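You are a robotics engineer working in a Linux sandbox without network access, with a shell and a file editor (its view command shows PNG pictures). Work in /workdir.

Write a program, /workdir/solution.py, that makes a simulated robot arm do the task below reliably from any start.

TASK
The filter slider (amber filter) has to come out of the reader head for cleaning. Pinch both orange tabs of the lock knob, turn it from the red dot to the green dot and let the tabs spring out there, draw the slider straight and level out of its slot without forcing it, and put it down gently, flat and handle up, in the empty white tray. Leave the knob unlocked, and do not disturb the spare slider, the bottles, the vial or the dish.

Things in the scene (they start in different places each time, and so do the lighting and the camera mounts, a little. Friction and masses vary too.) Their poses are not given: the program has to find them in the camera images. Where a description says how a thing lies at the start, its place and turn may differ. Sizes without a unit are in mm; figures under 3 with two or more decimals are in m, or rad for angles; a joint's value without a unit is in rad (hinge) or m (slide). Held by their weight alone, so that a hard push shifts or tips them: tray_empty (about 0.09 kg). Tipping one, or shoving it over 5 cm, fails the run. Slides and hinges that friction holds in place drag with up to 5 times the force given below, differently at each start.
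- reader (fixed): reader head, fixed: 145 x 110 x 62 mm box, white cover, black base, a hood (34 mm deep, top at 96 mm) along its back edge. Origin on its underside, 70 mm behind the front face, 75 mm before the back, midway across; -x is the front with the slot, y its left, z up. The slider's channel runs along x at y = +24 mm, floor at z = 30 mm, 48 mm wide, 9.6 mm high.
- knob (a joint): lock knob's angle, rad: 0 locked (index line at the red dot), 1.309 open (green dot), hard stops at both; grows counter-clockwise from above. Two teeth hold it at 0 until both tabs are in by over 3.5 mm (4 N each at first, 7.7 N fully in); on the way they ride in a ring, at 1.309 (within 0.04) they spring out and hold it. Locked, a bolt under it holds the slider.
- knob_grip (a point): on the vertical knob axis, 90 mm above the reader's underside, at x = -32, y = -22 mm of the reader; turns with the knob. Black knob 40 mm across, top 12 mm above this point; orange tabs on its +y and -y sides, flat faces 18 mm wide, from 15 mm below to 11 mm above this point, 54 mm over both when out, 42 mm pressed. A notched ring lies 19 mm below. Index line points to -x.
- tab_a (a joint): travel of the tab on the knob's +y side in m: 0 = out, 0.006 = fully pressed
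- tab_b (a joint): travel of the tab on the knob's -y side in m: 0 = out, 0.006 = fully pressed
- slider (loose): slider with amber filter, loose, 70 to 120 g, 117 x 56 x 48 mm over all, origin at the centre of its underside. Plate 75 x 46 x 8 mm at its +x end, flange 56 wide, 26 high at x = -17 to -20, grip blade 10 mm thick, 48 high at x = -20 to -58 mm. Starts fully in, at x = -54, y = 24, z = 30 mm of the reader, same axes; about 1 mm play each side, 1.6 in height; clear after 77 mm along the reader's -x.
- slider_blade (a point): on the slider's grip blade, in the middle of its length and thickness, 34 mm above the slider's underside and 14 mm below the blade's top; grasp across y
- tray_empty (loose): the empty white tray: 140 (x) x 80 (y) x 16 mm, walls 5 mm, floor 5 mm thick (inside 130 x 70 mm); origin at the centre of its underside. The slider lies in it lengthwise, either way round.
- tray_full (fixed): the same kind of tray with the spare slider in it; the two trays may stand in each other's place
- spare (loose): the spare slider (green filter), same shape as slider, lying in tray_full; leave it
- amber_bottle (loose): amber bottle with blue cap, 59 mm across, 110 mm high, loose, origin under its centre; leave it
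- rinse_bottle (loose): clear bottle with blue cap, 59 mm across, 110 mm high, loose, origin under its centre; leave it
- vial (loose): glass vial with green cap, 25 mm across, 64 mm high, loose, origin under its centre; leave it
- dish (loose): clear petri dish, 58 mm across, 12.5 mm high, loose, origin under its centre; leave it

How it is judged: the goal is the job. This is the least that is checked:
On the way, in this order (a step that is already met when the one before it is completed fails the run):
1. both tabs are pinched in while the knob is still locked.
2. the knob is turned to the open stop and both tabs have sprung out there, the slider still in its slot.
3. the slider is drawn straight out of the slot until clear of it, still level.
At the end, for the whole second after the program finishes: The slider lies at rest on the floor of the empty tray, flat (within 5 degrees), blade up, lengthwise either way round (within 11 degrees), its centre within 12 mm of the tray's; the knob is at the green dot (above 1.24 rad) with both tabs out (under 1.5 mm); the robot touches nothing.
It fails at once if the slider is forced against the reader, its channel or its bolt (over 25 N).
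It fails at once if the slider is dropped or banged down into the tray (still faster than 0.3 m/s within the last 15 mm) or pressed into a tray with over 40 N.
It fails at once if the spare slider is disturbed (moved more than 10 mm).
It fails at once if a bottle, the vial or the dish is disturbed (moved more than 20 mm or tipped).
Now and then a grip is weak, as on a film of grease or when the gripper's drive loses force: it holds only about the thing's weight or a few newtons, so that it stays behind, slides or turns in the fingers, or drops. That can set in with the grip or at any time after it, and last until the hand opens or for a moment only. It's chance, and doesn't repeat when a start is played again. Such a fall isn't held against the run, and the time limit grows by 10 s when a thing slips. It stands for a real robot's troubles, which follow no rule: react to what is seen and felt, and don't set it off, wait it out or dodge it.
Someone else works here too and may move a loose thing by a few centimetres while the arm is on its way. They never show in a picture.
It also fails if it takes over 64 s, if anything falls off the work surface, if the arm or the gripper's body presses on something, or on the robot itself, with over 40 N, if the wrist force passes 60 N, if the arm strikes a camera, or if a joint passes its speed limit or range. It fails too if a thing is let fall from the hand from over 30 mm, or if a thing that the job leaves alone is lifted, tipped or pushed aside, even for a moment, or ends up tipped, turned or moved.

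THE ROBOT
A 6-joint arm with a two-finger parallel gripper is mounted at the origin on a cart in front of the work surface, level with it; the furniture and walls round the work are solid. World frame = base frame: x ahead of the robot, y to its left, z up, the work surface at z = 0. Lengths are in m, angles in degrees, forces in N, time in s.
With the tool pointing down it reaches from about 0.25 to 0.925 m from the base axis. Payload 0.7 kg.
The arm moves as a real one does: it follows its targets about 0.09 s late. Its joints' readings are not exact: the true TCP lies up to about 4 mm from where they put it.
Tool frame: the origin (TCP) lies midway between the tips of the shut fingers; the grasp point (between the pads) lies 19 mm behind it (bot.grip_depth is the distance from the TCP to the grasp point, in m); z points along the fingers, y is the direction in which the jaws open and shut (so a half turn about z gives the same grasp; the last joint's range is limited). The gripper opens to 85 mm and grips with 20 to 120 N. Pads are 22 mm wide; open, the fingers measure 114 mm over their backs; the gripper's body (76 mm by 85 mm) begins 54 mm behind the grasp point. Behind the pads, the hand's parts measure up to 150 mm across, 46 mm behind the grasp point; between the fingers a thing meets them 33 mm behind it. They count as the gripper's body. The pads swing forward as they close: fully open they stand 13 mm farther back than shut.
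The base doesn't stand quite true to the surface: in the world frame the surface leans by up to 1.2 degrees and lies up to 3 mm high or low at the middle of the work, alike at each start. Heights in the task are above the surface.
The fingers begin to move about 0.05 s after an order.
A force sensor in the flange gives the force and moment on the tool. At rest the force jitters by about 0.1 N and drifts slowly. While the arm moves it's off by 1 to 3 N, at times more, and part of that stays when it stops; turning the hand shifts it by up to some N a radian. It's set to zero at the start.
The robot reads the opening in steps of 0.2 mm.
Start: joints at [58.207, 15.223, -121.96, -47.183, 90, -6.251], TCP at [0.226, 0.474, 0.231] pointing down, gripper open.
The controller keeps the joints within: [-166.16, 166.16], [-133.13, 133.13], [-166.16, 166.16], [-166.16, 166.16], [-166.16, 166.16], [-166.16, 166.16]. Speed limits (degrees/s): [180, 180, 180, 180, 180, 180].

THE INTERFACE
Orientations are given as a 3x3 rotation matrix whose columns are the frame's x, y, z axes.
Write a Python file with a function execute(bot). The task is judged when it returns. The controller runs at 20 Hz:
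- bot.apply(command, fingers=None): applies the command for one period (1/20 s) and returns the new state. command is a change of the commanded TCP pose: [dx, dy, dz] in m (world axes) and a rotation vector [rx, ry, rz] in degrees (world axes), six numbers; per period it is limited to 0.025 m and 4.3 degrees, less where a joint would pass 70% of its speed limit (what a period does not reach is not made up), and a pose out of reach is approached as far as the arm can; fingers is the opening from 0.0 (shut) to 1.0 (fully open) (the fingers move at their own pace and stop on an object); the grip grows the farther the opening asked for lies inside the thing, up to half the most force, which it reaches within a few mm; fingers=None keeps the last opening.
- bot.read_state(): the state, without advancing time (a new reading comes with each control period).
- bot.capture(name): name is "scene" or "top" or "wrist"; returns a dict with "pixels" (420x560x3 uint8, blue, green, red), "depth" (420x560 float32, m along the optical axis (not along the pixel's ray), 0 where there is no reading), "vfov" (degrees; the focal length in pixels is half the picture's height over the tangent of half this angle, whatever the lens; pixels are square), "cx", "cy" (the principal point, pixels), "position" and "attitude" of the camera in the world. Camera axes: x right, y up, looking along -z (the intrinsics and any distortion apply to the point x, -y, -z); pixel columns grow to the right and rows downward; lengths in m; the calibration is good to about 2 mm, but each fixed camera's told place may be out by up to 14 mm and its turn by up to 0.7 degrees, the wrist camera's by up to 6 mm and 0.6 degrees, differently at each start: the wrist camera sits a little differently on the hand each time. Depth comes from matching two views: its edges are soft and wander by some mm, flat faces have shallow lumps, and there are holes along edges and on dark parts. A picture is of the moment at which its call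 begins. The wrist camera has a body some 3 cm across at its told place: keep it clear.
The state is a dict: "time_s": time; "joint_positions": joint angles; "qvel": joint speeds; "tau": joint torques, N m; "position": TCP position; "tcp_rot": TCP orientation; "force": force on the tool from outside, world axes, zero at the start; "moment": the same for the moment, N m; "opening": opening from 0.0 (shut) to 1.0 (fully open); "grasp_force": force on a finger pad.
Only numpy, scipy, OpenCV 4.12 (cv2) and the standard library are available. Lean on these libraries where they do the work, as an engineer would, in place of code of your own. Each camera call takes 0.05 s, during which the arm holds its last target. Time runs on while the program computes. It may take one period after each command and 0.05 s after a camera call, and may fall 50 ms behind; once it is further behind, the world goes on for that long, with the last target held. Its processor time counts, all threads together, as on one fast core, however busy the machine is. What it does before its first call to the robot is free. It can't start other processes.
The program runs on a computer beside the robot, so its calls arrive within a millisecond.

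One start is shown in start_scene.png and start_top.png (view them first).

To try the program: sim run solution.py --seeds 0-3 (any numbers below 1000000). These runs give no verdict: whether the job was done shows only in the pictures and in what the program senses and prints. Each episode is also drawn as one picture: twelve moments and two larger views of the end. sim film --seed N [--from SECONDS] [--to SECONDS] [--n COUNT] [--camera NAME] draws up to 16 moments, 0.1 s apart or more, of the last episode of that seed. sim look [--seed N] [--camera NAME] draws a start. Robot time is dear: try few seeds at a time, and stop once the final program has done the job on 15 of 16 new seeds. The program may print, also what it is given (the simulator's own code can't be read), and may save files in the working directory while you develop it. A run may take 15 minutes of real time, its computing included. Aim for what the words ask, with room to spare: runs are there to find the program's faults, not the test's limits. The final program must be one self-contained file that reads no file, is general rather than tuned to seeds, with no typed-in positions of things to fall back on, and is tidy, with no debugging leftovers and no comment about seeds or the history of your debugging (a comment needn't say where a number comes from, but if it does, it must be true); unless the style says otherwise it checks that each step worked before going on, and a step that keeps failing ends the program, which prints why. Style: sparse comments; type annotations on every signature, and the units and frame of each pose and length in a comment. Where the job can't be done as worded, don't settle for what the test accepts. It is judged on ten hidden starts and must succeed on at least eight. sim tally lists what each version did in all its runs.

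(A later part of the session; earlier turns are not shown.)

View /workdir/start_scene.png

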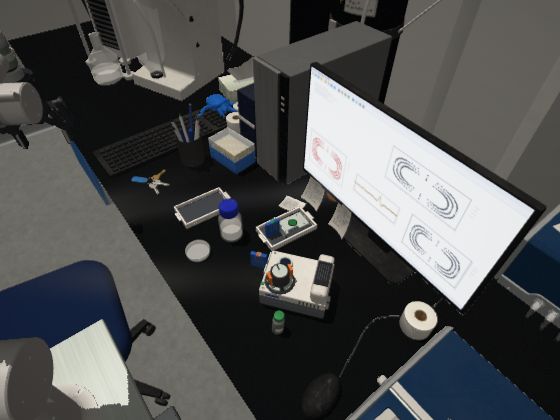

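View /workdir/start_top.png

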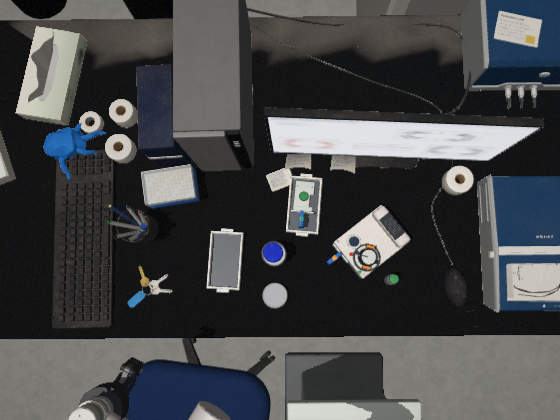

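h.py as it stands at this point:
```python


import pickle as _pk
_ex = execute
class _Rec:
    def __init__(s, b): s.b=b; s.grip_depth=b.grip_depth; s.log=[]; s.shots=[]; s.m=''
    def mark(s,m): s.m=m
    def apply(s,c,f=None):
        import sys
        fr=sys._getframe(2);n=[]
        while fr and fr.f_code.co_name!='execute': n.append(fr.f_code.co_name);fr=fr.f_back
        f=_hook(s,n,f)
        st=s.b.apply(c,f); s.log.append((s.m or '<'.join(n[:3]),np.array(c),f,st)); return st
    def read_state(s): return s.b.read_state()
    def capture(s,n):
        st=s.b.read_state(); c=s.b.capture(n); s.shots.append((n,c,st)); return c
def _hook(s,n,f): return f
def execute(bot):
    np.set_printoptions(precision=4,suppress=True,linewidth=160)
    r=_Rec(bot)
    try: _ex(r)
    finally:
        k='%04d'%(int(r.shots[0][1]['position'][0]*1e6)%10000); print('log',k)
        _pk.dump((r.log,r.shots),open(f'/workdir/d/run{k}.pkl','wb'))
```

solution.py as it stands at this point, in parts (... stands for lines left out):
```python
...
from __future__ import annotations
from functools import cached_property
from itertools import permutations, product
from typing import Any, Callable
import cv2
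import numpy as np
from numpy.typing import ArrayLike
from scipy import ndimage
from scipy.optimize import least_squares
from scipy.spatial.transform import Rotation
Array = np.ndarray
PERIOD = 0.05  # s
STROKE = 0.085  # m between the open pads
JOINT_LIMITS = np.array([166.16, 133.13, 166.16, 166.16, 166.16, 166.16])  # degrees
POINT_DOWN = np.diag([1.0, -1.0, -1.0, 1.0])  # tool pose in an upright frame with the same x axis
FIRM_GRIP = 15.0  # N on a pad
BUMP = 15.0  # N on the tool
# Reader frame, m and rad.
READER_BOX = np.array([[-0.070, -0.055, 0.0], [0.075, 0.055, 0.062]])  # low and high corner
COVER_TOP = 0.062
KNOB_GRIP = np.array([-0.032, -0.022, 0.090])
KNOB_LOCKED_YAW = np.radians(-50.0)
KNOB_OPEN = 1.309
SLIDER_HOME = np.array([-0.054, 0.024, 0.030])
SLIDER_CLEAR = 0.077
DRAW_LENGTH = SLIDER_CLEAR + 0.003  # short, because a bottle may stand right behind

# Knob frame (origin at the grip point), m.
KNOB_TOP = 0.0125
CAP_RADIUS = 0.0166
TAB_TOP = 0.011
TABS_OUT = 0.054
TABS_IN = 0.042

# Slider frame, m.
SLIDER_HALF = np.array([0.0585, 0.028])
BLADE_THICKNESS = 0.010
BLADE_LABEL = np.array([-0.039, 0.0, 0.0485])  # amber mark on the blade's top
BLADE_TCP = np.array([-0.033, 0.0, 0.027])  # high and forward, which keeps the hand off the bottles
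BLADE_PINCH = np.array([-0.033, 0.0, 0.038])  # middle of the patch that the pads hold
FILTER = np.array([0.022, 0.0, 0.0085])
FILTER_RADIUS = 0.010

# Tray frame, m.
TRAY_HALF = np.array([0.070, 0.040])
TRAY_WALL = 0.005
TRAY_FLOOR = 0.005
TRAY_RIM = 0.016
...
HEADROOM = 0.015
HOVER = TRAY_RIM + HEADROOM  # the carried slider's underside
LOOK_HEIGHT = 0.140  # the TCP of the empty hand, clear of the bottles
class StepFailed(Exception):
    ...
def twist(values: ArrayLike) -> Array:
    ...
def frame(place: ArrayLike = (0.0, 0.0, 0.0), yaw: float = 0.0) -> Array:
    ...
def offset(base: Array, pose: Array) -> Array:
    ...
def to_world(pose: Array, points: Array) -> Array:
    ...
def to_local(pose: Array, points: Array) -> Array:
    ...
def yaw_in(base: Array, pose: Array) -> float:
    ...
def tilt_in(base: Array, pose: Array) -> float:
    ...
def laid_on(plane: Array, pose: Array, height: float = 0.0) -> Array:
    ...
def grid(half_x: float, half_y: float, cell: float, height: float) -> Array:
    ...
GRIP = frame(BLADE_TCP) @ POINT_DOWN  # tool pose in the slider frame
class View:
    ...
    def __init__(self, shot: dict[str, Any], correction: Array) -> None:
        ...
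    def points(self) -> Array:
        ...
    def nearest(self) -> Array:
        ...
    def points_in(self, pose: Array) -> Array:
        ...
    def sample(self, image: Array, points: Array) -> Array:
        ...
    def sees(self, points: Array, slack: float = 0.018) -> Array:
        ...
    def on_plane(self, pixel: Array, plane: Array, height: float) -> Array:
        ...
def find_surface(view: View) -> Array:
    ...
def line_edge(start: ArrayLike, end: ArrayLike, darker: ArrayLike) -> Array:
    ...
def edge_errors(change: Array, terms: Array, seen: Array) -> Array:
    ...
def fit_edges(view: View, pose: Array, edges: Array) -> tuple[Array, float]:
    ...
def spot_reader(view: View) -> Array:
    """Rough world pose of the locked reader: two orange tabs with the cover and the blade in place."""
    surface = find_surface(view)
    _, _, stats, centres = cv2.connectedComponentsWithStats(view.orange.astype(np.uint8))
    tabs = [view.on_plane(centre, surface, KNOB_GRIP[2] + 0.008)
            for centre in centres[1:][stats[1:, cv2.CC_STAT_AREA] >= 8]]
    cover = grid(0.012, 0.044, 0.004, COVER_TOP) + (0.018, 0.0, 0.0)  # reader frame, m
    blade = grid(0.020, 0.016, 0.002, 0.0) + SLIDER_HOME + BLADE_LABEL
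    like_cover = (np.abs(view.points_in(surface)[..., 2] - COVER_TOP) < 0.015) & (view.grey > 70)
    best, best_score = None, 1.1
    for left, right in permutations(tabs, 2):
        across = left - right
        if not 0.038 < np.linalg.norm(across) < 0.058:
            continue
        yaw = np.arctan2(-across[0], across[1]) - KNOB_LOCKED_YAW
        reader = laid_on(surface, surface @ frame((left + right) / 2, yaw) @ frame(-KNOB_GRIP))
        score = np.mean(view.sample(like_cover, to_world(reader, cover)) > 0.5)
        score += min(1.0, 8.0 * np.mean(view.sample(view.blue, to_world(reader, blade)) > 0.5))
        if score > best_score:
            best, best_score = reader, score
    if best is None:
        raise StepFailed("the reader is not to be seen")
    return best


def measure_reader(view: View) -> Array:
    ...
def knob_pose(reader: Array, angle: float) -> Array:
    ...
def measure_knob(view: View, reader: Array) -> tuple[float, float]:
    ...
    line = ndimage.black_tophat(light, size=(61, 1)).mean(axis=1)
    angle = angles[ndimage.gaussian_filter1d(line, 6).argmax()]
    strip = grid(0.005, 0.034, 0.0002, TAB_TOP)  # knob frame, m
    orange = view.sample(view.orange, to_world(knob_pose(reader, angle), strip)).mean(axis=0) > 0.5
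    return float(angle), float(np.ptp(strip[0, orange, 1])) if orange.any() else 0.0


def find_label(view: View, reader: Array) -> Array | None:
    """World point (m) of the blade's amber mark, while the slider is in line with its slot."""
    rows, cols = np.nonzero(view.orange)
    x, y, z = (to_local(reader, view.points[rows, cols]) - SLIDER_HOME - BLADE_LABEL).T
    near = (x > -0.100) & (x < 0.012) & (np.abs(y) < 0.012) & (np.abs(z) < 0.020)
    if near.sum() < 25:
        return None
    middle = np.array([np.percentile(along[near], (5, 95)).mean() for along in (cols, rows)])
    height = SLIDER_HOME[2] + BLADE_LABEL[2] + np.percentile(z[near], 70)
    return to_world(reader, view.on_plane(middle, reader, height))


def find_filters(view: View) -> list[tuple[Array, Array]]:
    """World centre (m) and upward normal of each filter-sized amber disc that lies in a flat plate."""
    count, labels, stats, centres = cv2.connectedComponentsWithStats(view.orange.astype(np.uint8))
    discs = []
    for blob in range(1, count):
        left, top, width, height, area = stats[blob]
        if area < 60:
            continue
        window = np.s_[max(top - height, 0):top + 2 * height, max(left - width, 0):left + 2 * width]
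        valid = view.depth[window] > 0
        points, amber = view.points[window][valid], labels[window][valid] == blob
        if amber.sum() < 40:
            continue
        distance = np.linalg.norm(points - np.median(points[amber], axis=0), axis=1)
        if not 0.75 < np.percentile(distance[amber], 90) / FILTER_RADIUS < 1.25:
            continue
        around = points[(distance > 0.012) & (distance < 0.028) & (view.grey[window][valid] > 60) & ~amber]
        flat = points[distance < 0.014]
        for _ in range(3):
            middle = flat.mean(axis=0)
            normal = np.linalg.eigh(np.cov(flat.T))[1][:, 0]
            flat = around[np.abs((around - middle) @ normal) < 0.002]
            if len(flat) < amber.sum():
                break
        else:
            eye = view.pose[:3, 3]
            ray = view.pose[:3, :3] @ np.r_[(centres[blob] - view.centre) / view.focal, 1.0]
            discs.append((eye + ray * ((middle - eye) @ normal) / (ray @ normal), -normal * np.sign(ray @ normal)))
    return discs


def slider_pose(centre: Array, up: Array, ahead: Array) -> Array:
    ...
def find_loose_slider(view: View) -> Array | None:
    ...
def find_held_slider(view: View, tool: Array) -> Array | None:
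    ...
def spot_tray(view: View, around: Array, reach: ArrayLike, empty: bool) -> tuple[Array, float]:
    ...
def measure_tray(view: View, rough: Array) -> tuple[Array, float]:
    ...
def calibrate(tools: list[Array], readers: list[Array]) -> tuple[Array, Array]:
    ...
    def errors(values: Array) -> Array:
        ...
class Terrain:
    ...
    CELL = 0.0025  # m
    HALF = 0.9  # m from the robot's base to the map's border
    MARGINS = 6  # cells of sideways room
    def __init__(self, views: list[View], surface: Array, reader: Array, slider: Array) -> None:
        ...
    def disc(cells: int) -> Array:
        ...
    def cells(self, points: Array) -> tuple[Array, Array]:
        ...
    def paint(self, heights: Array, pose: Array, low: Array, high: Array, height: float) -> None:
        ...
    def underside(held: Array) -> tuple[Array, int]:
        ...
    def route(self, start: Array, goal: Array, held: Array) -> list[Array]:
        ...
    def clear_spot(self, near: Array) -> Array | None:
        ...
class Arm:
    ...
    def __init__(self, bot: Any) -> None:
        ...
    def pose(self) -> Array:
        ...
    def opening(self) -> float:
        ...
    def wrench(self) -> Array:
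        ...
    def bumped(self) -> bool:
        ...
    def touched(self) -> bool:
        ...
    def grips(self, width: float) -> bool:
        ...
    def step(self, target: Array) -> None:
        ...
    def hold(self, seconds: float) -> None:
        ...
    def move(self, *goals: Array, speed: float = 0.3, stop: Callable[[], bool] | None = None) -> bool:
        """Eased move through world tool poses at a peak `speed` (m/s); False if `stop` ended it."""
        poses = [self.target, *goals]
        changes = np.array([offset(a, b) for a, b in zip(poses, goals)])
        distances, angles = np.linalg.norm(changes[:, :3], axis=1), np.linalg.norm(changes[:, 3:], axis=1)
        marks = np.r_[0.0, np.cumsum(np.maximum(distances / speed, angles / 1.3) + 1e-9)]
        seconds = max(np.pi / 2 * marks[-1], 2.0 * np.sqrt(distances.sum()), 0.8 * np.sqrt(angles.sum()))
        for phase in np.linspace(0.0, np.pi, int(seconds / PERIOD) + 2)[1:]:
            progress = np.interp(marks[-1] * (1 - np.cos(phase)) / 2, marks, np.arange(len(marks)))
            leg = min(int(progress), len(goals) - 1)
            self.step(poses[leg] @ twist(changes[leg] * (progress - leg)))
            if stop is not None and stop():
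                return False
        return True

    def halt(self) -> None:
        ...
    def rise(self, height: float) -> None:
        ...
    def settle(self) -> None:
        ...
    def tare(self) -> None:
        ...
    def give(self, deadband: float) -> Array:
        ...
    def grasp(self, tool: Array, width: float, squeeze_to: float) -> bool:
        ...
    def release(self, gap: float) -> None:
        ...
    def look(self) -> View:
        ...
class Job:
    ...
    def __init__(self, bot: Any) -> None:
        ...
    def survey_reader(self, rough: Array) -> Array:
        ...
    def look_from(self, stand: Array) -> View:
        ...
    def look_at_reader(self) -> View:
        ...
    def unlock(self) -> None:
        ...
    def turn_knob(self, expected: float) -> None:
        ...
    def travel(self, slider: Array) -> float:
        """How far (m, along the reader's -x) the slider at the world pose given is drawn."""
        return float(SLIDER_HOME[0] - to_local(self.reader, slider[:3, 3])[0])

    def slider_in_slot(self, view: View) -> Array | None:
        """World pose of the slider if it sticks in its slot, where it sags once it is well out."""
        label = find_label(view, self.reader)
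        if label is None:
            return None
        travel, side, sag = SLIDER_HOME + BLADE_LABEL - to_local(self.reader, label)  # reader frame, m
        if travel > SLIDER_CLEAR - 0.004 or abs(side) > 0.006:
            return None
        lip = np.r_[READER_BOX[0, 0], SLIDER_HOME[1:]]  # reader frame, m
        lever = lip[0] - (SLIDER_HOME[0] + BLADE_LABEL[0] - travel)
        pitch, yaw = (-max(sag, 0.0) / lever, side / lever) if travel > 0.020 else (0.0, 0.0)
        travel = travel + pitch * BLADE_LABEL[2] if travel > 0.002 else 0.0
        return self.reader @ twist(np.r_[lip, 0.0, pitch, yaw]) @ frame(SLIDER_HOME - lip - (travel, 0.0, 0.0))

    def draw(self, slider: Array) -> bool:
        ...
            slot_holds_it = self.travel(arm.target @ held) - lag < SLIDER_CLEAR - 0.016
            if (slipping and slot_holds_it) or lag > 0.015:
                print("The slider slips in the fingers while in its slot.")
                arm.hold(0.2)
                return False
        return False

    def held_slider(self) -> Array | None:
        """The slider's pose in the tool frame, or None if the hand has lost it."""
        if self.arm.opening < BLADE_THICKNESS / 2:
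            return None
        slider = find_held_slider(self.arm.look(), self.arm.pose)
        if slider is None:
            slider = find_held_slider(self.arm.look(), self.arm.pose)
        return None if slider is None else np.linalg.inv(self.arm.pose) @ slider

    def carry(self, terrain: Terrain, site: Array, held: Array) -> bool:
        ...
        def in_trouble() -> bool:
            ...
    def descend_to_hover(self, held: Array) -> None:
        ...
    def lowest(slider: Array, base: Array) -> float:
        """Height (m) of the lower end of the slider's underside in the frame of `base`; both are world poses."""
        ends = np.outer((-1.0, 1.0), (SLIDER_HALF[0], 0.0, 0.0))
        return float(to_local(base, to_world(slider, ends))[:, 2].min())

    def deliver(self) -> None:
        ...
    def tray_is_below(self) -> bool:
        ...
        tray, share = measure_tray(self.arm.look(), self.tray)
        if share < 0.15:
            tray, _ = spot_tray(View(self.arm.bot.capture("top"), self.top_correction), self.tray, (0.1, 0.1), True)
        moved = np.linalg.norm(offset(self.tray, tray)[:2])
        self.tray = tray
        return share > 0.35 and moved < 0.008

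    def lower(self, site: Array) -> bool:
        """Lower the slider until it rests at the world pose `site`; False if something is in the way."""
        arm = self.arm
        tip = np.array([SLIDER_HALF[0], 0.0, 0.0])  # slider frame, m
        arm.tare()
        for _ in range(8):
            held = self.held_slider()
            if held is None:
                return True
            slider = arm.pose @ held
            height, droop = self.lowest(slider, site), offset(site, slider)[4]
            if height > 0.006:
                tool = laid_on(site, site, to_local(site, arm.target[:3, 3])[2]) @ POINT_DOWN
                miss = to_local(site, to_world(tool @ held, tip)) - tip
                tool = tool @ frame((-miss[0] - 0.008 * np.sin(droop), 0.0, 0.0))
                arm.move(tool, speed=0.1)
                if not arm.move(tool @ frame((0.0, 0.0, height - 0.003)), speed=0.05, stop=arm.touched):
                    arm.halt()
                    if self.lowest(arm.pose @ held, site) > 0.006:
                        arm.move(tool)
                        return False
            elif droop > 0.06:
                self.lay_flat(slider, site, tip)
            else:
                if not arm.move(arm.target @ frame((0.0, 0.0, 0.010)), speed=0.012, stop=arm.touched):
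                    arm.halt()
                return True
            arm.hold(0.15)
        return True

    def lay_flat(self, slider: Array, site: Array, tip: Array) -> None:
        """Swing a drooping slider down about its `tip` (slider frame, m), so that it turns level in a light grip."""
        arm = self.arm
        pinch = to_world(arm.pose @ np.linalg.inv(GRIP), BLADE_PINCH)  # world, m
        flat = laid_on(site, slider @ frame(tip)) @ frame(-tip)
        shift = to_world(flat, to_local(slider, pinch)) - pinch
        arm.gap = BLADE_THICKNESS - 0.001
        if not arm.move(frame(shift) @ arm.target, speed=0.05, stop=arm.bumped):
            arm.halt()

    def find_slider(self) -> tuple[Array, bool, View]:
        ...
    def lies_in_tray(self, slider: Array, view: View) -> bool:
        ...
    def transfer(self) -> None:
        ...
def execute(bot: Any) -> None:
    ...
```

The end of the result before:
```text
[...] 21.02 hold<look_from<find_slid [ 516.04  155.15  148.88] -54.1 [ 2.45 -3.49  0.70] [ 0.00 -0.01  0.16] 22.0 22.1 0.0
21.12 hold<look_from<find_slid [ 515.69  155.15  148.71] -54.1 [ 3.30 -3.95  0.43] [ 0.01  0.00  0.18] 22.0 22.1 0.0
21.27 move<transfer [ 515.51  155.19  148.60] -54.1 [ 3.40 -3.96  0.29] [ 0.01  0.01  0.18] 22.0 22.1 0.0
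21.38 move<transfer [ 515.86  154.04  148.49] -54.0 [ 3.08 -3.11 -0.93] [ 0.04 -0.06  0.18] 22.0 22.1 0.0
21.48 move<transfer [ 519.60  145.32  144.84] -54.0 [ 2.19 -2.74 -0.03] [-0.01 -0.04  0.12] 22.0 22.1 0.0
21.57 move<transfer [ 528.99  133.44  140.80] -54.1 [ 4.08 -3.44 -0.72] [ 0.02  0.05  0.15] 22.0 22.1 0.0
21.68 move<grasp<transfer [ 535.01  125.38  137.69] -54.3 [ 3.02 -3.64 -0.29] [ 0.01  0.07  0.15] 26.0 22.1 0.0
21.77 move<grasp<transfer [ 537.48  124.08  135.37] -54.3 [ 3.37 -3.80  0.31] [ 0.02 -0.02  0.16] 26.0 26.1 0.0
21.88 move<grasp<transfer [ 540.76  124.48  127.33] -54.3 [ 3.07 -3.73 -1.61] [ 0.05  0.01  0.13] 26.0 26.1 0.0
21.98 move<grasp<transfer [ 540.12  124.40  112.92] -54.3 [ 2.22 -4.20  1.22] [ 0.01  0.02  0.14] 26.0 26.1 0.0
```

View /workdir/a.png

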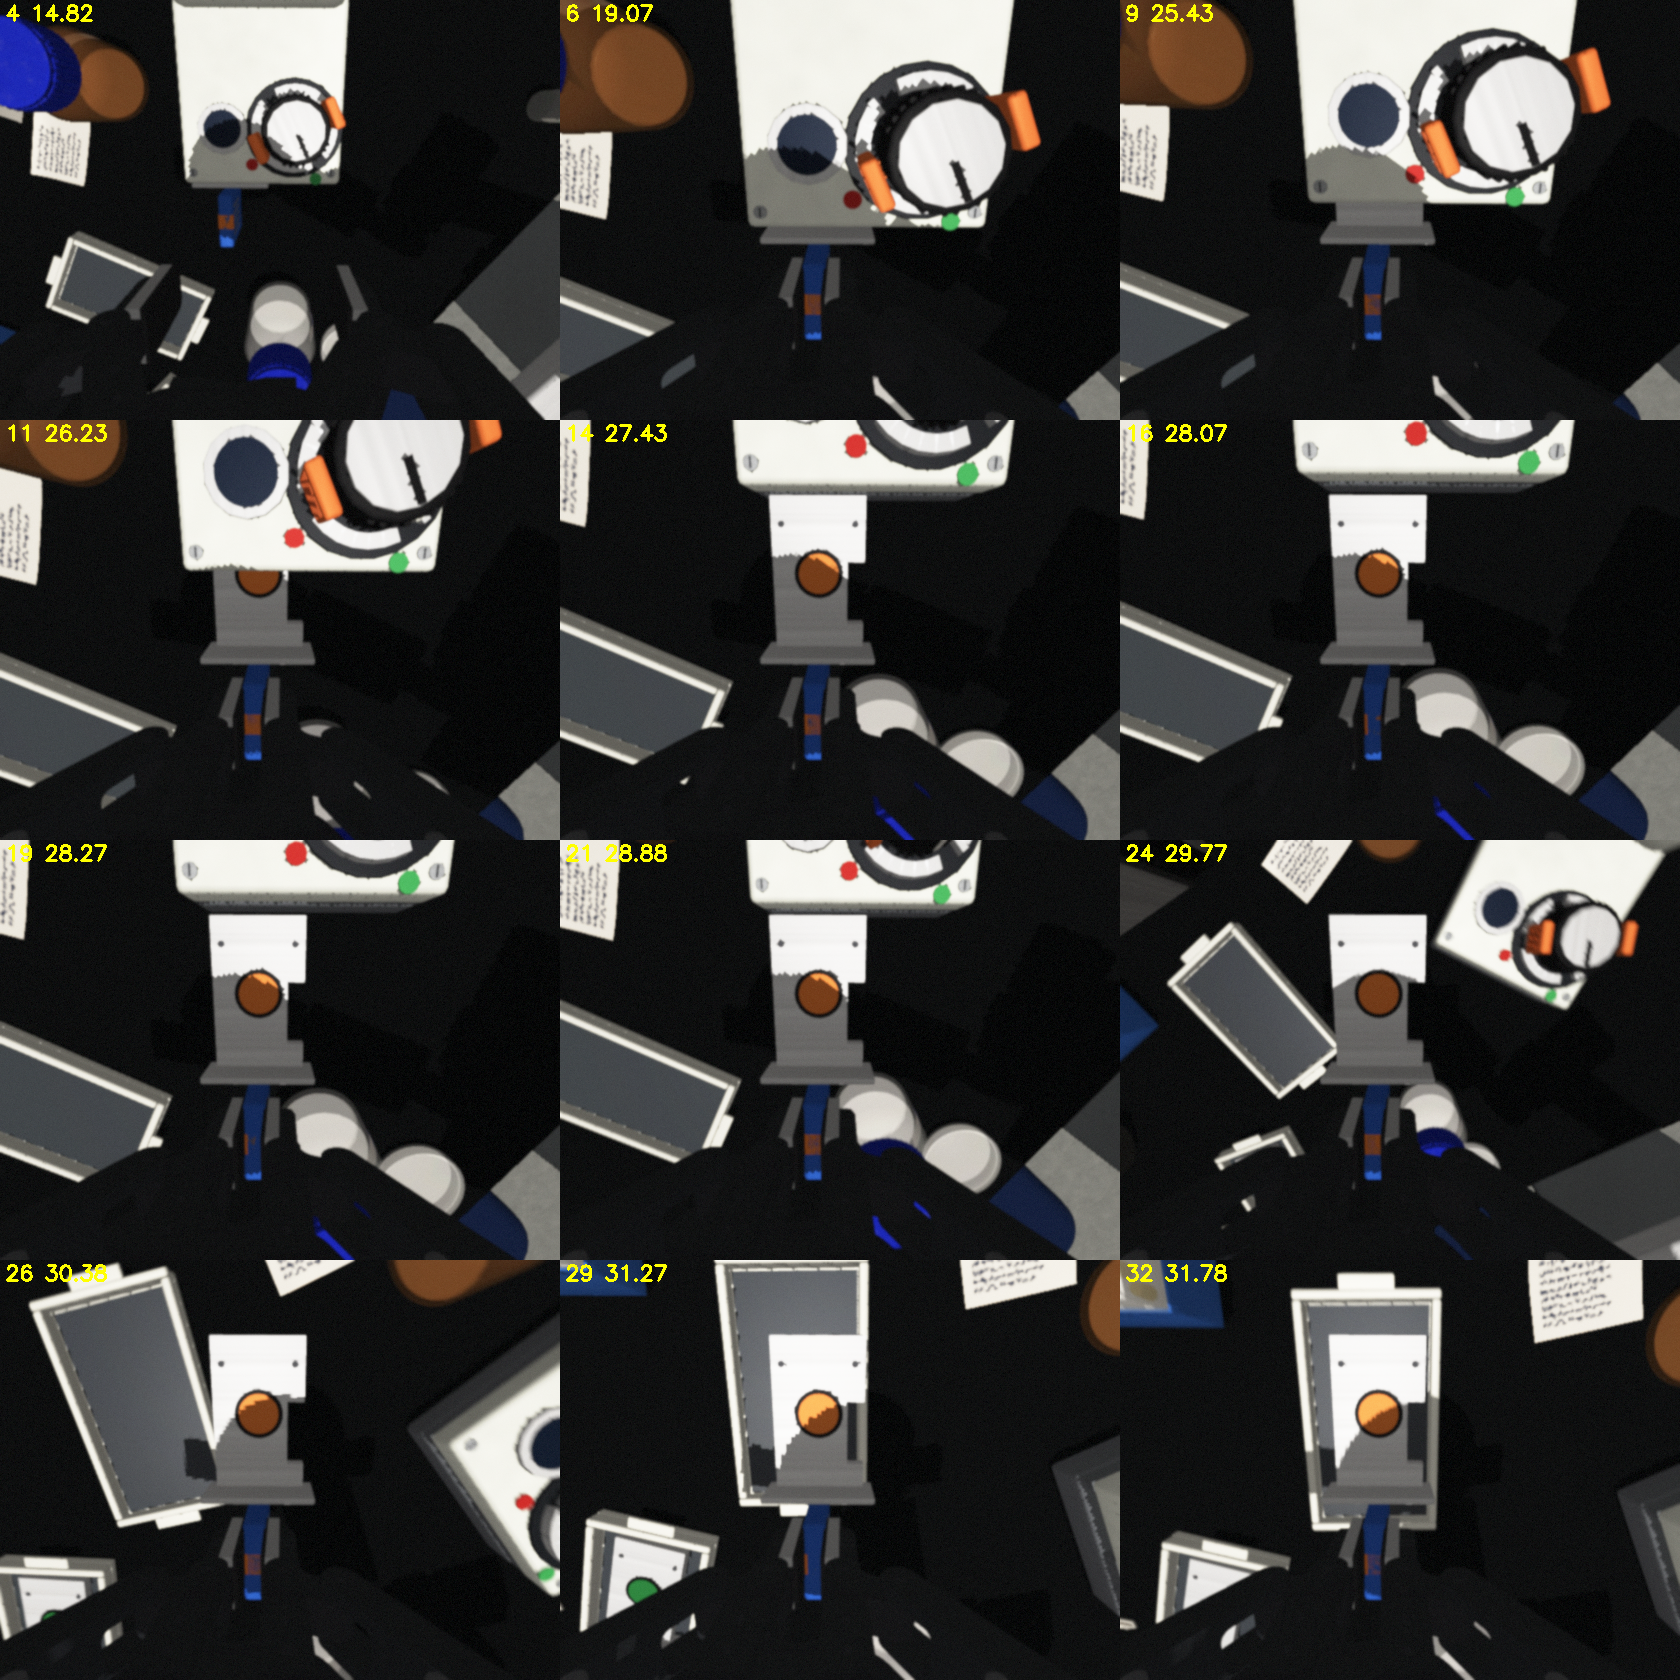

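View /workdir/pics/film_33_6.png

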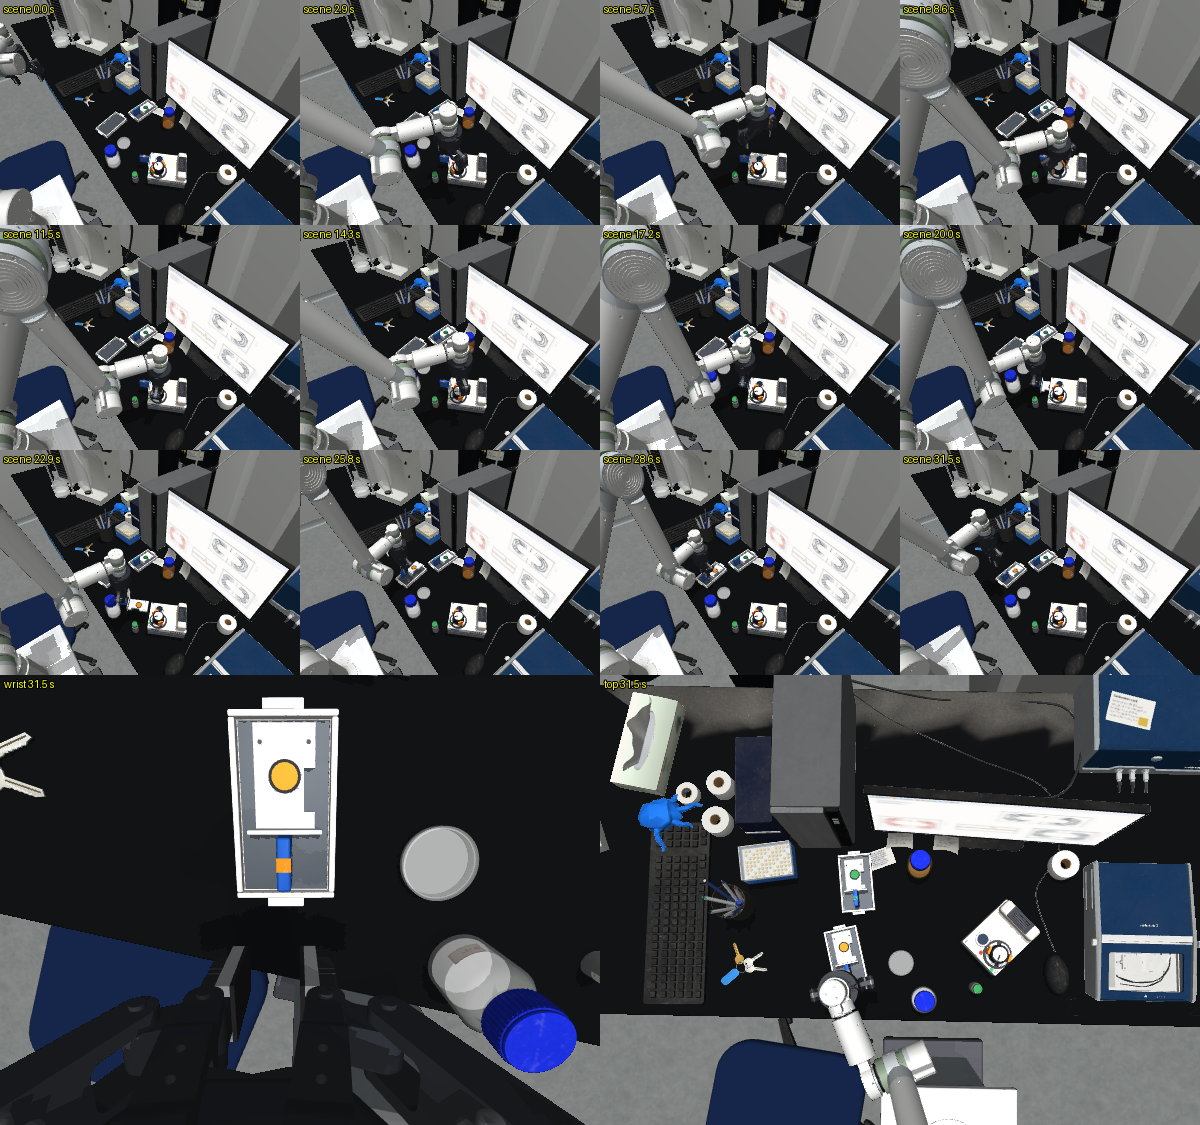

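```bash
cd /workdir; python3 - <<'E'
s=open('solution.py').read()
a=s.index("def find_label");b=s.index("def find_filters")
s=s[:a]+'''def find_blade(view: View, reader: Array) -> Array | None:
    """World point (m) in the middle of the blade's top, while the slider is in line with its slot."""
    top = reader @ frame(SLIDER_HOME + BLADE_TOP)
    coloured = cv2.morphologyEx((view.blue | view.orange).astype(np.uint8), cv2.MORPH_OPEN, np.ones((3, 3), np.uint8))
    rows, cols = np.nonzero(coloured)
    rays = np.c_[(np.c_[cols, rows] - view.centre) / view.focal, np.ones(len(rows))]
    camera = np.linalg.inv(top) @ view.pose
    x, y, z = to_world(camera, rays * view.nearest[rows, cols, None]).T  # frame of `top`, m
    near = (x > -0.115) & (x < 0.025) & (np.abs(y) < 0.012) & (np.abs(z) < 0.020)
    if near.sum() < 100:
        return None
    height = np.nanpercentile(to_local(top, view.points[rows[near], cols[near]])[:, 2], 75)
    rays = rays[near] @ camera[:3, :3].T
    x, y, _ = (camera[:3, 3] + rays * (height - camera[2, 3]) / rays[:, 2:]).T
    rear = np.percentile(x, 1)
    return to_world(top, np.array([rear + BLADE_LENGTH / 2, np.median(y[x < rear + 0.006]), height]))


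'''+s[b:]
s=s.replace("BLADE_LABEL = np.array([-0.039, 0.0, 0.0485])  # amber mark on the blade's top","BLADE_LENGTH = 0.038\nBLADE_TOP = np.array([-0.039, 0.0, 0.048])").replace("BLADE_LABEL","BLADE_TOP")
s=s.replace("""        label = find_label(view, self.reader)
        if label is None:
            return None
        travel, side, sag = SLIDER_HOME + BLADE_TOP - to_local(self.reader, label)""","""        blade = find_blade(view, self.reader)
        if blade is None:
            return None
        travel, side, sag = SLIDER_HOME + BLADE_TOP - to_local(self.reader, blade)""")
a=s.index("    def draw(");b=s.index("    def held_slider")
s=s[:a]+'''    def pull(self, length: float) -> bool:
        """Pull the gripped slider `length` (m) along the tool's -x, yielding across it; False if it binds."""
        for _ in range(7):
            self.arm.step(self.arm.target @ frame(self.arm.give(2.0) * (0, 1, 1) - (length / 7, 0.0, 0.0)))
            if self.arm.bumped():
                self.arm.halt()
                print("The slider binds in its slot.")
                return False
        return True

    def draw(self, slider: Array) -> bool:
        """Draw the slider, gripped at the world pose given, clear of its slot; False if it needs a new grip."""
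        arm, stage = self.arm, 0.011  # m between looks
        held = np.linalg.inv(arm.pose) @ slider  # tool frame
        level = self.reader @ frame(SLIDER_HOME - (self.travel(slider), 0.0, 0.0))
        arm.move(level @ np.linalg.inv(slider) @ arm.target, speed=0.02, stop=arm.bumped)
        sightings = []  # of the blade: tool frame, m
        while True:
            blade = find_blade(arm.look(), self.reader)
            if blade is not None:
                sightings.append(to_local(arm.pose, blade))
            if blade is None or np.linalg.norm(sightings[-1] - sightings[0]) > 0.004 or not arm.grips(BLADE_THICKNESS):
                print("The slider slips in the fingers while in its slot.")
                arm.hold(0.2)
                return False
            left = SLOT_HOLDS - self.travel(arm.target @ held)
            if left < 0.001:
                break
            if not self.pull(min(left, stage)):
                return False
        # From here on the filter is in view and shows how far the slider has really come.
        for _ in range(6):
            held = self.held_slider()
            if held is None:
                return False
            left = DRAW_LENGTH - self.travel(arm.pose @ held)
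            if left < 0.001:
                return True
            if not self.pull(min(left, stage)):
                return False
            arm.hold(0.15)
        return False

'''+s[b:]
s=s.replace('''        """How far (m, along the reader's -x) the slider at the world pose given is drawn."""
        return float(SLIDER_HOME[0] - to_local(self.reader, slider[:3, 3])[0])''','''        """How far (m, along the reader's -x) the tip of the slider at the world pose given has come."""
        return float((SLIDER_HOME + SLIDER_TIP - to_local(self.reader, to_world(slider, SLIDER_TIP)))[0])''')
s=s.replace("SLIDER_CLEAR = 0.077\n","SLOT_HOLDS = 0.058  # drawn no farther than this, the slider stays in the slot when let go\nSLIDER_CLEAR = 0.077\n")
s=s.replace("BLADE_THICKNESS = 0.010\n","SLIDER_TIP = np.array([0.0585, 0.0, 0.0])\nBLADE_THICKNESS = 0.010\n")
s=s.replace("        tip = np.array([SLIDER_HALF[0], 0.0, 0.0])  # slider frame, m\n","")
s=s.replace("to_world(tool @ held, tip)) - tip","to_world(tool @ held, SLIDER_TIP)) - SLIDER_TIP").replace("lay_flat(slider, site, tip)","lay_flat(slider, site)").replace("site: Array, tip: Array)","site: Array)")
s=s.replace("Swing a drooping slider down about its `tip` (slider frame, m), so that it turns level in a light grip.","Swing a drooping slider down about its tip until level with `site` (world poses), in a light grip.")
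s=s.replace("frame(tip)) @ frame(-tip)","frame(SLIDER_TIP)) @ frame(-SLIDER_TIP)")
s=s.replace("""        ends = np.outer((-1.0, 1.0), (SLIDER_HALF[0], 0.0, 0.0))
        return float(to_local(base, to_world(slider, ends))""","""        return float(to_local(base, to_world(slider, np.array([SLIDER_TIP, -SLIDER_TIP])))""")
s=s.replace("2.0 * np.sqrt(distances.sum())","2.8 * np.sqrt(distances.sum())")
open('solution.py','w').write(s)
E
cat > t4.py <<'E'
from solution import *
import pickle
np.set_printoptions(precision=1,suppress=True,linewidth=170)
for k,m,r in(('4143',[ 0.002 ,  0.0039,  0.    , -0.0031,  0.0022,  0.0005],[ 0.5866, -0.0908,  0.003 , -0.0058,  0.0096, -0.4655]),('9446',[-0.0002, -0.002 , -0.    , -0.0038,  0.003 , -0.0003],[ 0.4996, -0.1054,  0.0072, -0.0072,  0.0086, -0.7816]),('1806',[ 0.0029, -0.0016,  0.    , -0.0003,  0.0001, -0.0003],[ 0.5725,  0.0314,  0.0074, -0.0084,  0.0081, -0.9466]),('5444',[-0.0006, -0.0005, -0.    , -0.0039,  0.0057, -0.0001],[ 0.5453, -0.145 ,  0.0057, -0.0064,  0.0088, -0.7032])):
  log,shots=pickle.load(open(f'd/run{k}.pkl','rb'));R=twist(r);print(k)
  for i,(n,c,s) in enumerate(shots[:18]):
    if n!='wrist' or i<4:continue
    T=frame(s['position']);T[:3,:3]=s['tcp_rot'];v=View(c,T@twist(m)@np.linalg.inv(T))
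    l=find_blade(v,R);h=find_held_slider(v,T)
    print(i,l if l is None else np.r_[to_local(R,l)-SLIDER_HOME-BLADE_TOP,to_local(T,l)]*1e3,h if h is None else offset(R@frame(SLIDER_HOME),h)*1e3)
E
python3 t4.py
cat > mv.py <<'E'
import pickle,sys,cv2,numpy as np
L=[]
for k in sys.argv[1:]:
    log,shots=pickle.load(open(f'd/run{k}.pkl','rb'));row=[]
    for n,w in(('top',np.s_[125:350,160:470]),('scene',np.s_[150:375,90:400])):
        S=[c['pixels'][w] for m,c,s in shots if m==n];a,b=(cv2.cvtColor(x,cv2.COLOR_BGR2HSV)[...,2] for x in(S[0],S[-1]))
        row.append(cv2.resize(cv2.merge([b,b,a]),None,fx=1.5,fy=1.5))
    L.append(np.hstack(row))
L+=[L[0]*0]*(len(L)%2)
cv2.imwrite('b.png',np.vstack([np.hstack(L[i:i+2]) for i in range(0,len(L),2)]))
E
python3 mv.py 4143 9446 1806 5444
```

View /workdir/b.png

```text
4143
4 [ -0.3  -0.2   0.2   3.2 -27.   63.2] None
5 [  2.    2.9   1.4  -4.2  -2.8 -22. ] None
6 [ -6.2   1.5   1.5  -4.3  -2.7 -21.9] None
7 [-17.2   1.5   1.5  -3.8  -2.8 -22. ] None
8 [-30.4   2.1   1.5  -4.3  -2.7 -21.9] None
9 [-42.2   3.3   1.8  -4.4  -2.8 -21.9] [-46.6   0.3   0.9  -1.4  -2.1  -0.2]
10 [-53.1   3.6   2.3  -4.3  -2.9 -22. ] [-55.4   0.6   1.4  -3.1   0.9   0. ]
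11 [-64.6   3.7   2.4  -4.3  -2.9 -22. ] [-66.9   0.7   1.5  -1.1   3.5   0. ]
12 [-75.5   3.8   2.4  -4.3  -2.9 -21.9] [-77.8   0.8   1.4  -0.1   2.    0. ]
13 [-78.1   3.7   2.3  -4.3  -2.7 -21.9] [-80.4   0.8   1.4  -0.7   2.4   0.2]
15 [-78.4   3.7   2.4  -4.6  -2.8 -22. ] [-80.4   0.8   1.4   0.1   2.2   0.2]
16 [-78.1   3.7   2.4  -4.3  -2.8 -22. ] [-80.4   0.8   1.5  -0.2   3.1   0.2]
17 [-81.8   9.1   2.4  -3.9  -2.6 -21.9] [-84.4   6.9   1.5  -0.8   2.3  14. ]
9446
4 [-99.9  -4.9   0.4 -97.5 -23.1  62.6] None
5 [  1.1   1.1   1.7  -5.2  -1.  -22.3] None
6 [ -6.6  -0.1   2.1  -5.2  -1.1 -22.3] None
7 [-19.5   0.3   2.   -5.2  -1.  -22.4] None
8 [-30.6   1.1   2.4  -4.7  -1.  -22.3] [  -16.8    -0.6    -4.2    16.9 -1263.1    13.7]
9 [-41.3   1.3   2.8  -4.2  -1.  -22.3] [-45.5   0.2   1.7  -0.3  -5.2  -0. ]
10 [-52.5   1.    3.5  -4.1  -0.6 -22.4] [-54.7   0.3   2.4   0.5  -0.9  -0.1]
11 [-64.    1.5   3.3  -4.1  -1.  -22.3] [-66.1   0.5   2.4   0.4  -1.4  -0. ]
12 [-75.3   1.2   2.5  -4.1  -0.8 -22.3] [-77.5   0.2   1.6  -2.1   2.   -0. ]
13 [-78.    1.    2.5  -4.1  -0.6 -22.4] [-80.2   0.2   1.4  -1.4   0.8   0.3]
15 [-78.1   1.    2.4  -4.1  -0.6 -22.3] [-80.2   0.2   1.4   0.1   2.7   0.3]
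16 [-78.1   1.    2.4  -4.2  -0.6 -22.3] [-80.2   0.2   1.4  -0.9   2.    0.3]
17 [-96.8   2.8   5.6 -21.3  -3.8 -22.4] [-82.   -1.4   4.2  -4.9   7.1   0.4]
1806
4 [ -0.   -0.1  -0.4   4.3 -25.9  64. ] None
5 [  1.1   2.    0.3  -4.6  -1.8 -21.1] None
6 [ -5.2   1.4   0.2  -4.6  -1.7 -21.1] None
7 [-8.8 -0.9 -0.2 32.1  1.6 63.4] None
8 [ -8.    1.6   0.3  -4.6  -1.6 -21. ] None
9 [-16.8   2.1  -0.   -4.7  -1.7 -21. ] None
10 [-28.8   1.2   0.4  -4.6  -1.7 -21.1] None
11 [-40.3   1.7   0.8  -4.7  -1.7 -21. ] [-45.   -0.2   0.   -3.2  -8.8   0.1]
12 [-51.5   1.8   1.2  -4.6  -1.7 -21.1] [-52.6  -0.2   0.3   1.7  -3.6   0. ]
13 [-63.1   1.8   1.1  -4.6  -1.7 -21.1] [-64.1  -0.2   0.4   1.3  -1.8  -0. ]
14 [-74.6   1.8   1.1  -4.6  -1.7 -21. ] [-75.6  -0.2   0.4   2.1  -0.2  -0. ]
15 [-78.3   1.8   1.1  -4.6  -1.7 -21. ] [-79.3  -0.2   0.4   0.5  -0.4  -0.1]
16 [-78.7   1.9   1.1  -4.6  -1.7 -21. ] [-79.7  -0.1   0.4   3.3  -1.9  -0. ]
5444
4 [ -0.6  -0.1  -0.    2.4 -26.9  62.9] None
5 [-0.8 -0.4  0.2 27.7  0.3 63. ] None
6 [  1.4   1.8   1.2  -5.   -1.8 -21.8] None
7 [ -5.6   0.8   1.3  -5.   -1.8 -21.8] None
8 [-17.3   0.5   1.1  -5.   -1.5 -21.8] None
9 [-31.1   1.7   1.2  -5.1  -1.7 -21.7] None
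10 [-42.8   2.1   1.5  -5.   -1.4 -21.7] [-46.1   0.4   0.5  -0.7  -6.7  -0. ]
11 [-54.4   2.6   1.9  -5.5  -1.6 -21.8] [-55.4   0.8   0.9   2.9  -3.4  -0. ]
12 [-65.3   2.9   1.9  -5.   -1.8 -21.7] [-66.9   0.9   1.1   0.7   1.4  -0.1]
13 [-76.4   2.9   1.9  -5.2  -1.8 -21.7] [-77.7   0.9   1.1   2.3   0.5  -0.1]
14 [-79.4   2.9   2.   -5.5  -1.7 -21.7] [-80.4   1.    1.    1.4  -0.3   0.2]
16 [-78.9   2.6   1.9  -5.   -1.4 -21.7] [-80.4   1.    1.    3.2  -0.6   0.2]
17 [-78.8   3.    2.   -5.   -1.8 -21.7] [-80.4   1.    1.    2.5   0.7   0.2]
```

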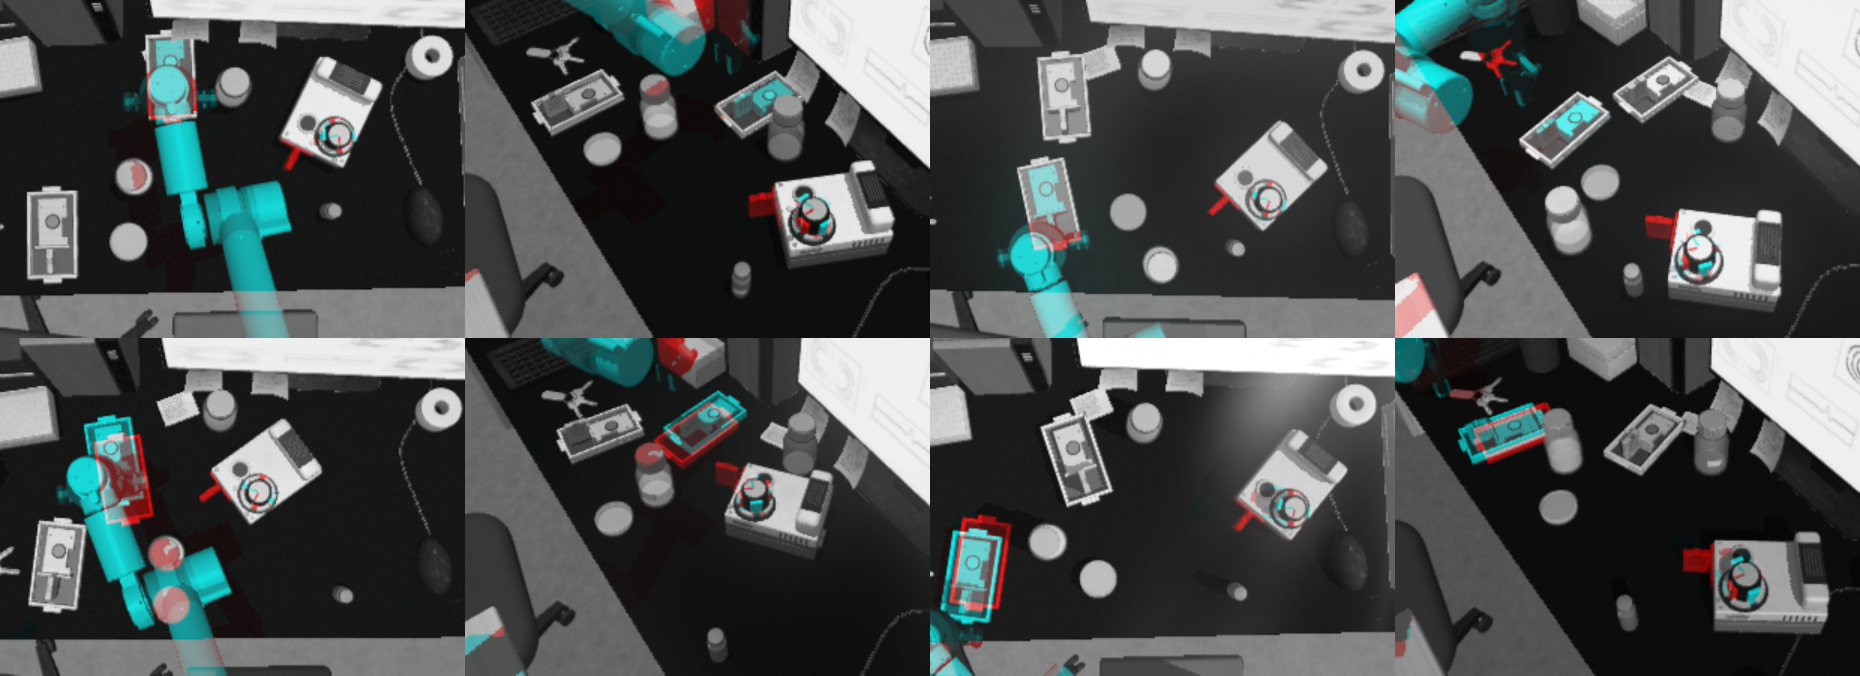

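```bash
cd /workdir; python3 - <<'E'
s=open('solution.py').read()
s=s.replace("""(np.abs(y) < 0.012) & (np.abs(z) < 0.020)
    if near.sum() < 100:
        return None
""","""(np.abs(y) < 0.012) & (z > -0.015) & (z < 0.008)
    coloured[rows[~near], cols[~near]] = 0
    blobs = cv2.connectedComponents(cv2.dilate(coloured, np.ones((5, 5), np.uint8)))[1][rows, cols]
    near &= np.bincount(blobs, near)[blobs] > 50
    if near.sum() < 100:
        return None
""")
open('solution.py','w').write(s)
E
python3 t4.py | grep -E "^(4|17|7) "
cat > inj.py <<'E'

# key: (function on stack, calls before onset, gap mm, duration steps, hide in grasp_force)
_C=CASES
def _hook(s,n,f):
    if not s.shots: return f
    k='%04d'%(int(s.shots[0][1]['position'][0]*1e6)%10000)
    if k not in _C: return f
    fn,cnt,gap,dur,hide=_C[k]
    s.c=getattr(s,'c',0);s.on=getattr(s,'on',0)
    if fn in n: s.c+=1
    s.hide=False
    if s.c>=cnt and s.on<dur:
        if s.on==0: print('INJECT',_C[k],s.b.read_state()['time_s'])
        s.on+=1
        if f*85>gap: s.on=10**6;return f
        s.hide=hide
        return gap/85
    return f
_a,_r=_Rec.apply,_Rec.read_state
def _fk(s,st): return {**st,'grasp_force':59.} if getattr(s,'hide',0) else st
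_Rec.apply=lambda s,c,f=None:_fk(s,_a(s,c,f))
_Rec.read_state=lambda s:_fk(s,_r(s))
E
mk(){ (cat solution.py dbg.py h.py; sed "s/CASES/$1/" inj.py) > dev.py; }
mk "{'4361':('draw',45,9.97,9999,1),'3441':('carry',25,9.95,9999,0),'3834':('carry',20,11,4,1),'7829':('turn_knob',20,49,9999,0)}"; sim run dev.py --seeds 0,7,8,9
```

```text
4 [ -0.3  -0.2   0.3   3.2 -27.   63.2] None
7 [-17.8   1.6   1.3  -4.5  -2.9 -21.8] None
17 [-82.4   9.4   2.2  -4.5  -3.  -21.7] [-84.4   6.9   1.5  -0.8   2.3  14. ]
4 [  0.1  -0.2   0.4   2.4 -28.1  63. ] None
7 [-19.6   0.4   1.8  -5.3  -1.1 -22.2] None
17 [-79.9   0.1   5.2  -4.4  -1.1 -22.1] [-82.   -1.4   4.2  -4.9   7.1   0.4]
4 [  0.   -0.1  -0.3   4.3 -25.9  63.9] None
7 [-8.8 -0.9 -0.2 32.1  1.6 63.4] None
4 [ -0.6  -0.2   0.    2.5 -26.9  62.9] None
7 [ -5.7   0.9   1.1  -5.1  -1.9 -21.6] None
17 [-79.    3.    1.8  -5.1  -1.8 -21.6] [-80.4   1.    1.    2.5   0.7   0.2]
seed 0: ran (41.53 s, 0.47 s of it while the program computed)
  peaks (forces smoothed over 0.04 s; joint_speed as a share of its limit): {'wrist_N': 14.85, 'joint_speed': 0.41}
  printed:
       calibrate (array([ 0.0029, -0.002 ,  0.    , -0.0091,  0.0017, -0.0004]), array([ 0.5098,  0.0311,  0.005 , -0.0086,  0.0082, -0.9779]))
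       measure_knob [1.3003 0.0542]
    INJECT ('draw', 45, 9.97, 9999, 1) 22.2583
       measure_tray (array([-0.0045, -0.0011,  0.0003, -0.001 ,  0.0005,  0.0312]), 0.66)
       measure_tray (array([-0.0003,  0.0007, -0.0006, -0.    , -0.0004,  0.0026]), 0.77)
       final [ 0.0009 -0.0002  0.0045  0.0028  0.0012  0.0102]
    Done: the knob is latched open and the slider lies in the tray.
    log 4361
seed 7: stopped at 39.28 s: the program stopped with an error, or used up its computing time (39.28 s, 0.38 s of it while the program computed)
  peaks (forces smoothed over 0.04 s; joint_speed as a share of its limit): {'wrist_N': 13.99, 'joint_speed': 0.41}
  printed:
    Traceback (most recent call last):
      File "/workdir/dev.py", line 1017, in execute
        _pk.dump((r.log,r.shots),open(f'/workdir/d/run{k}.pkl','wb'))
        ~~~~~~~~^^^^^^^^^^^^^^^^^^^^^^^^^^^^^^^^^^^^^^^^^^^^^^^^^^^^^
    OSError: [Errno 27] File too large
       calibrate (array([-0.0001,  0.0016,  0.    ,  0.0012,  0.0057,  0.0002]), array([ 0.5707, -0.0479,  0.0051, -0.008 ,  0.0085, -0.8571]))
       measure_knob [1.2479 0.0538]
    The slider slips in the fingers while in its slot.
    INJECT ('carry', 25, 9.95, 9999, 0) 32.225
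    The slider slips in the fingers.
    The slider has dropped from the fingers.
    Stopped: the slider is lost from sight or lies on its side.
    log 3441
seed 8: stopped at 38.56 s: the program stopped with an error, or used up its computing time (38.56 s, 0.51 s of it while the program computed)
  peaks (forces smoothed over 0.04 s; joint_speed as a share of its limit): {'wrist_N': 18.04, 'joint_speed': 0.42}; upsets: ['tray_empty was moved 16 mm at 16.9 s']
  printed:
    Traceback (most recent call last):
      File "/workdir/dev.py", line 1017, in execute
        _pk.dump((r.log,r.shots),open(f'/workdir/d/run{k}.pkl','wb'))
        ~~~~~~~~^^^^^^^^^^^^^^^^^^^^^^^^^^^^^^^^^^^^^^^^^^^^^^^^^^^^^
    OSError: [Errno 27] File too large
       calibrate (array([0.001 , 0.0014, 0.    , 0.0046, 0.0017, 0.0002]), array([ 0.5944,  0.061 ,  0.003 , -0.0066,  0.0093, -0.5625]))
       measure_knob [1.3177 0.0542]
    The slider slips in the fingers.
    INJECT ('carry', 20, 11, 4, 1) 24.7333
    The slider has dropped from the fingers.
       measure_tray (array([ 0.0028,  0.0144, -0.0002, -0.0009,  0.0005,  0.0047]), 0.44)
       final [ 0.0102 -0.0301  0.014  -0.2787 -0.0806 -0.431 ]
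       measure_tray (array([ 0.0018, -0.0013,  0.0007,  0.0001, -0.0001, -0.0156]), 0.45)
       measure_tray (array([-0.0004,  0.0003, -0.0007, -0.0001, -0.0002,  0.0084]), 0.62)
       final [ 0.0018 -0.0019  0.0044  0.0008 -0.0047 -0.0018]
    Done: the knob is latched open and the slider lies in the tray.
    log 3834
seed 9: stopped at 54.65 s: the program stopped with an error, or used up its computing time (54.65 s, 0.55 s of it while the program computed)
  peaks (forces smoothed over 0.04 s; joint_speed as a share of its limit): {'wrist_N': 14.28, 'joint_speed': 0.42}; upsets: ['tray_empty was moved 22 mm at 47.5 s']
  printed:
    Traceback (most recent call last):
      File "/workdir/dev.py", line 1017, in execute
        _pk.dump((r.log,r.shots),open(f'/workdir/d/run{k}.pkl','wb'))
        ~~~~~~~~^^^^^^^^^^^^^^^^^^^^^^^^^^^^^^^^^^^^^^^^^^^^^^^^^^^^^
    OSError: [Errno 27] File too large
       calibrate (array([-0.0006, -0.0027, -0.    ,  0.0011, -0.0063, -0.0004]), array([ 0.5419,  0.0166,  0.0046, -0.0067,  0.0094, -0.5589]))
    INJECT ('turn_knob', 20, 49, 9999, 0) 11.3333
       measure_knob [0.5498 0.0486]
    The knob is at 0.55 rad, 49 mm over its tabs: not latched open.
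       measure_knob [1.2828 0.054 ]
    The fingers have no firm hold of the blade.
    The slider slips in the fingers while in its slot.
    The slider slips in the fingers.
       measure_tray (array([-0.0176, -0.0189, -0.0001, -0.0011, -0.    ,  0.0201]), 0.09)
       measure_tray (array([-0.0022, -0.0028, -0.0001, -0.0012,  0.0001,  0.0174]), 0.47)
       measure_tray (array([-0.0001,  0.0007, -0.0004,  0.0001,  0.0001,  0.0018]), 0.57)
       final [ 0.0007 -0.0016  0.0044 -0.0016  0.0006 -0.0036]
    Done: the knob is latched open and the slider lies in the tray.
    log 7829
seed 0 drawn, picture: /workdir/pics/film_37_0.png
seed 7 drawn, picture: /workdir/pics/film_37_7.png
seed 8 drawn, picture: /workdir/pics/film_37_8.png
seed 9 drawn, picture: /workdir/pics/film_37_9.png
4 run
```

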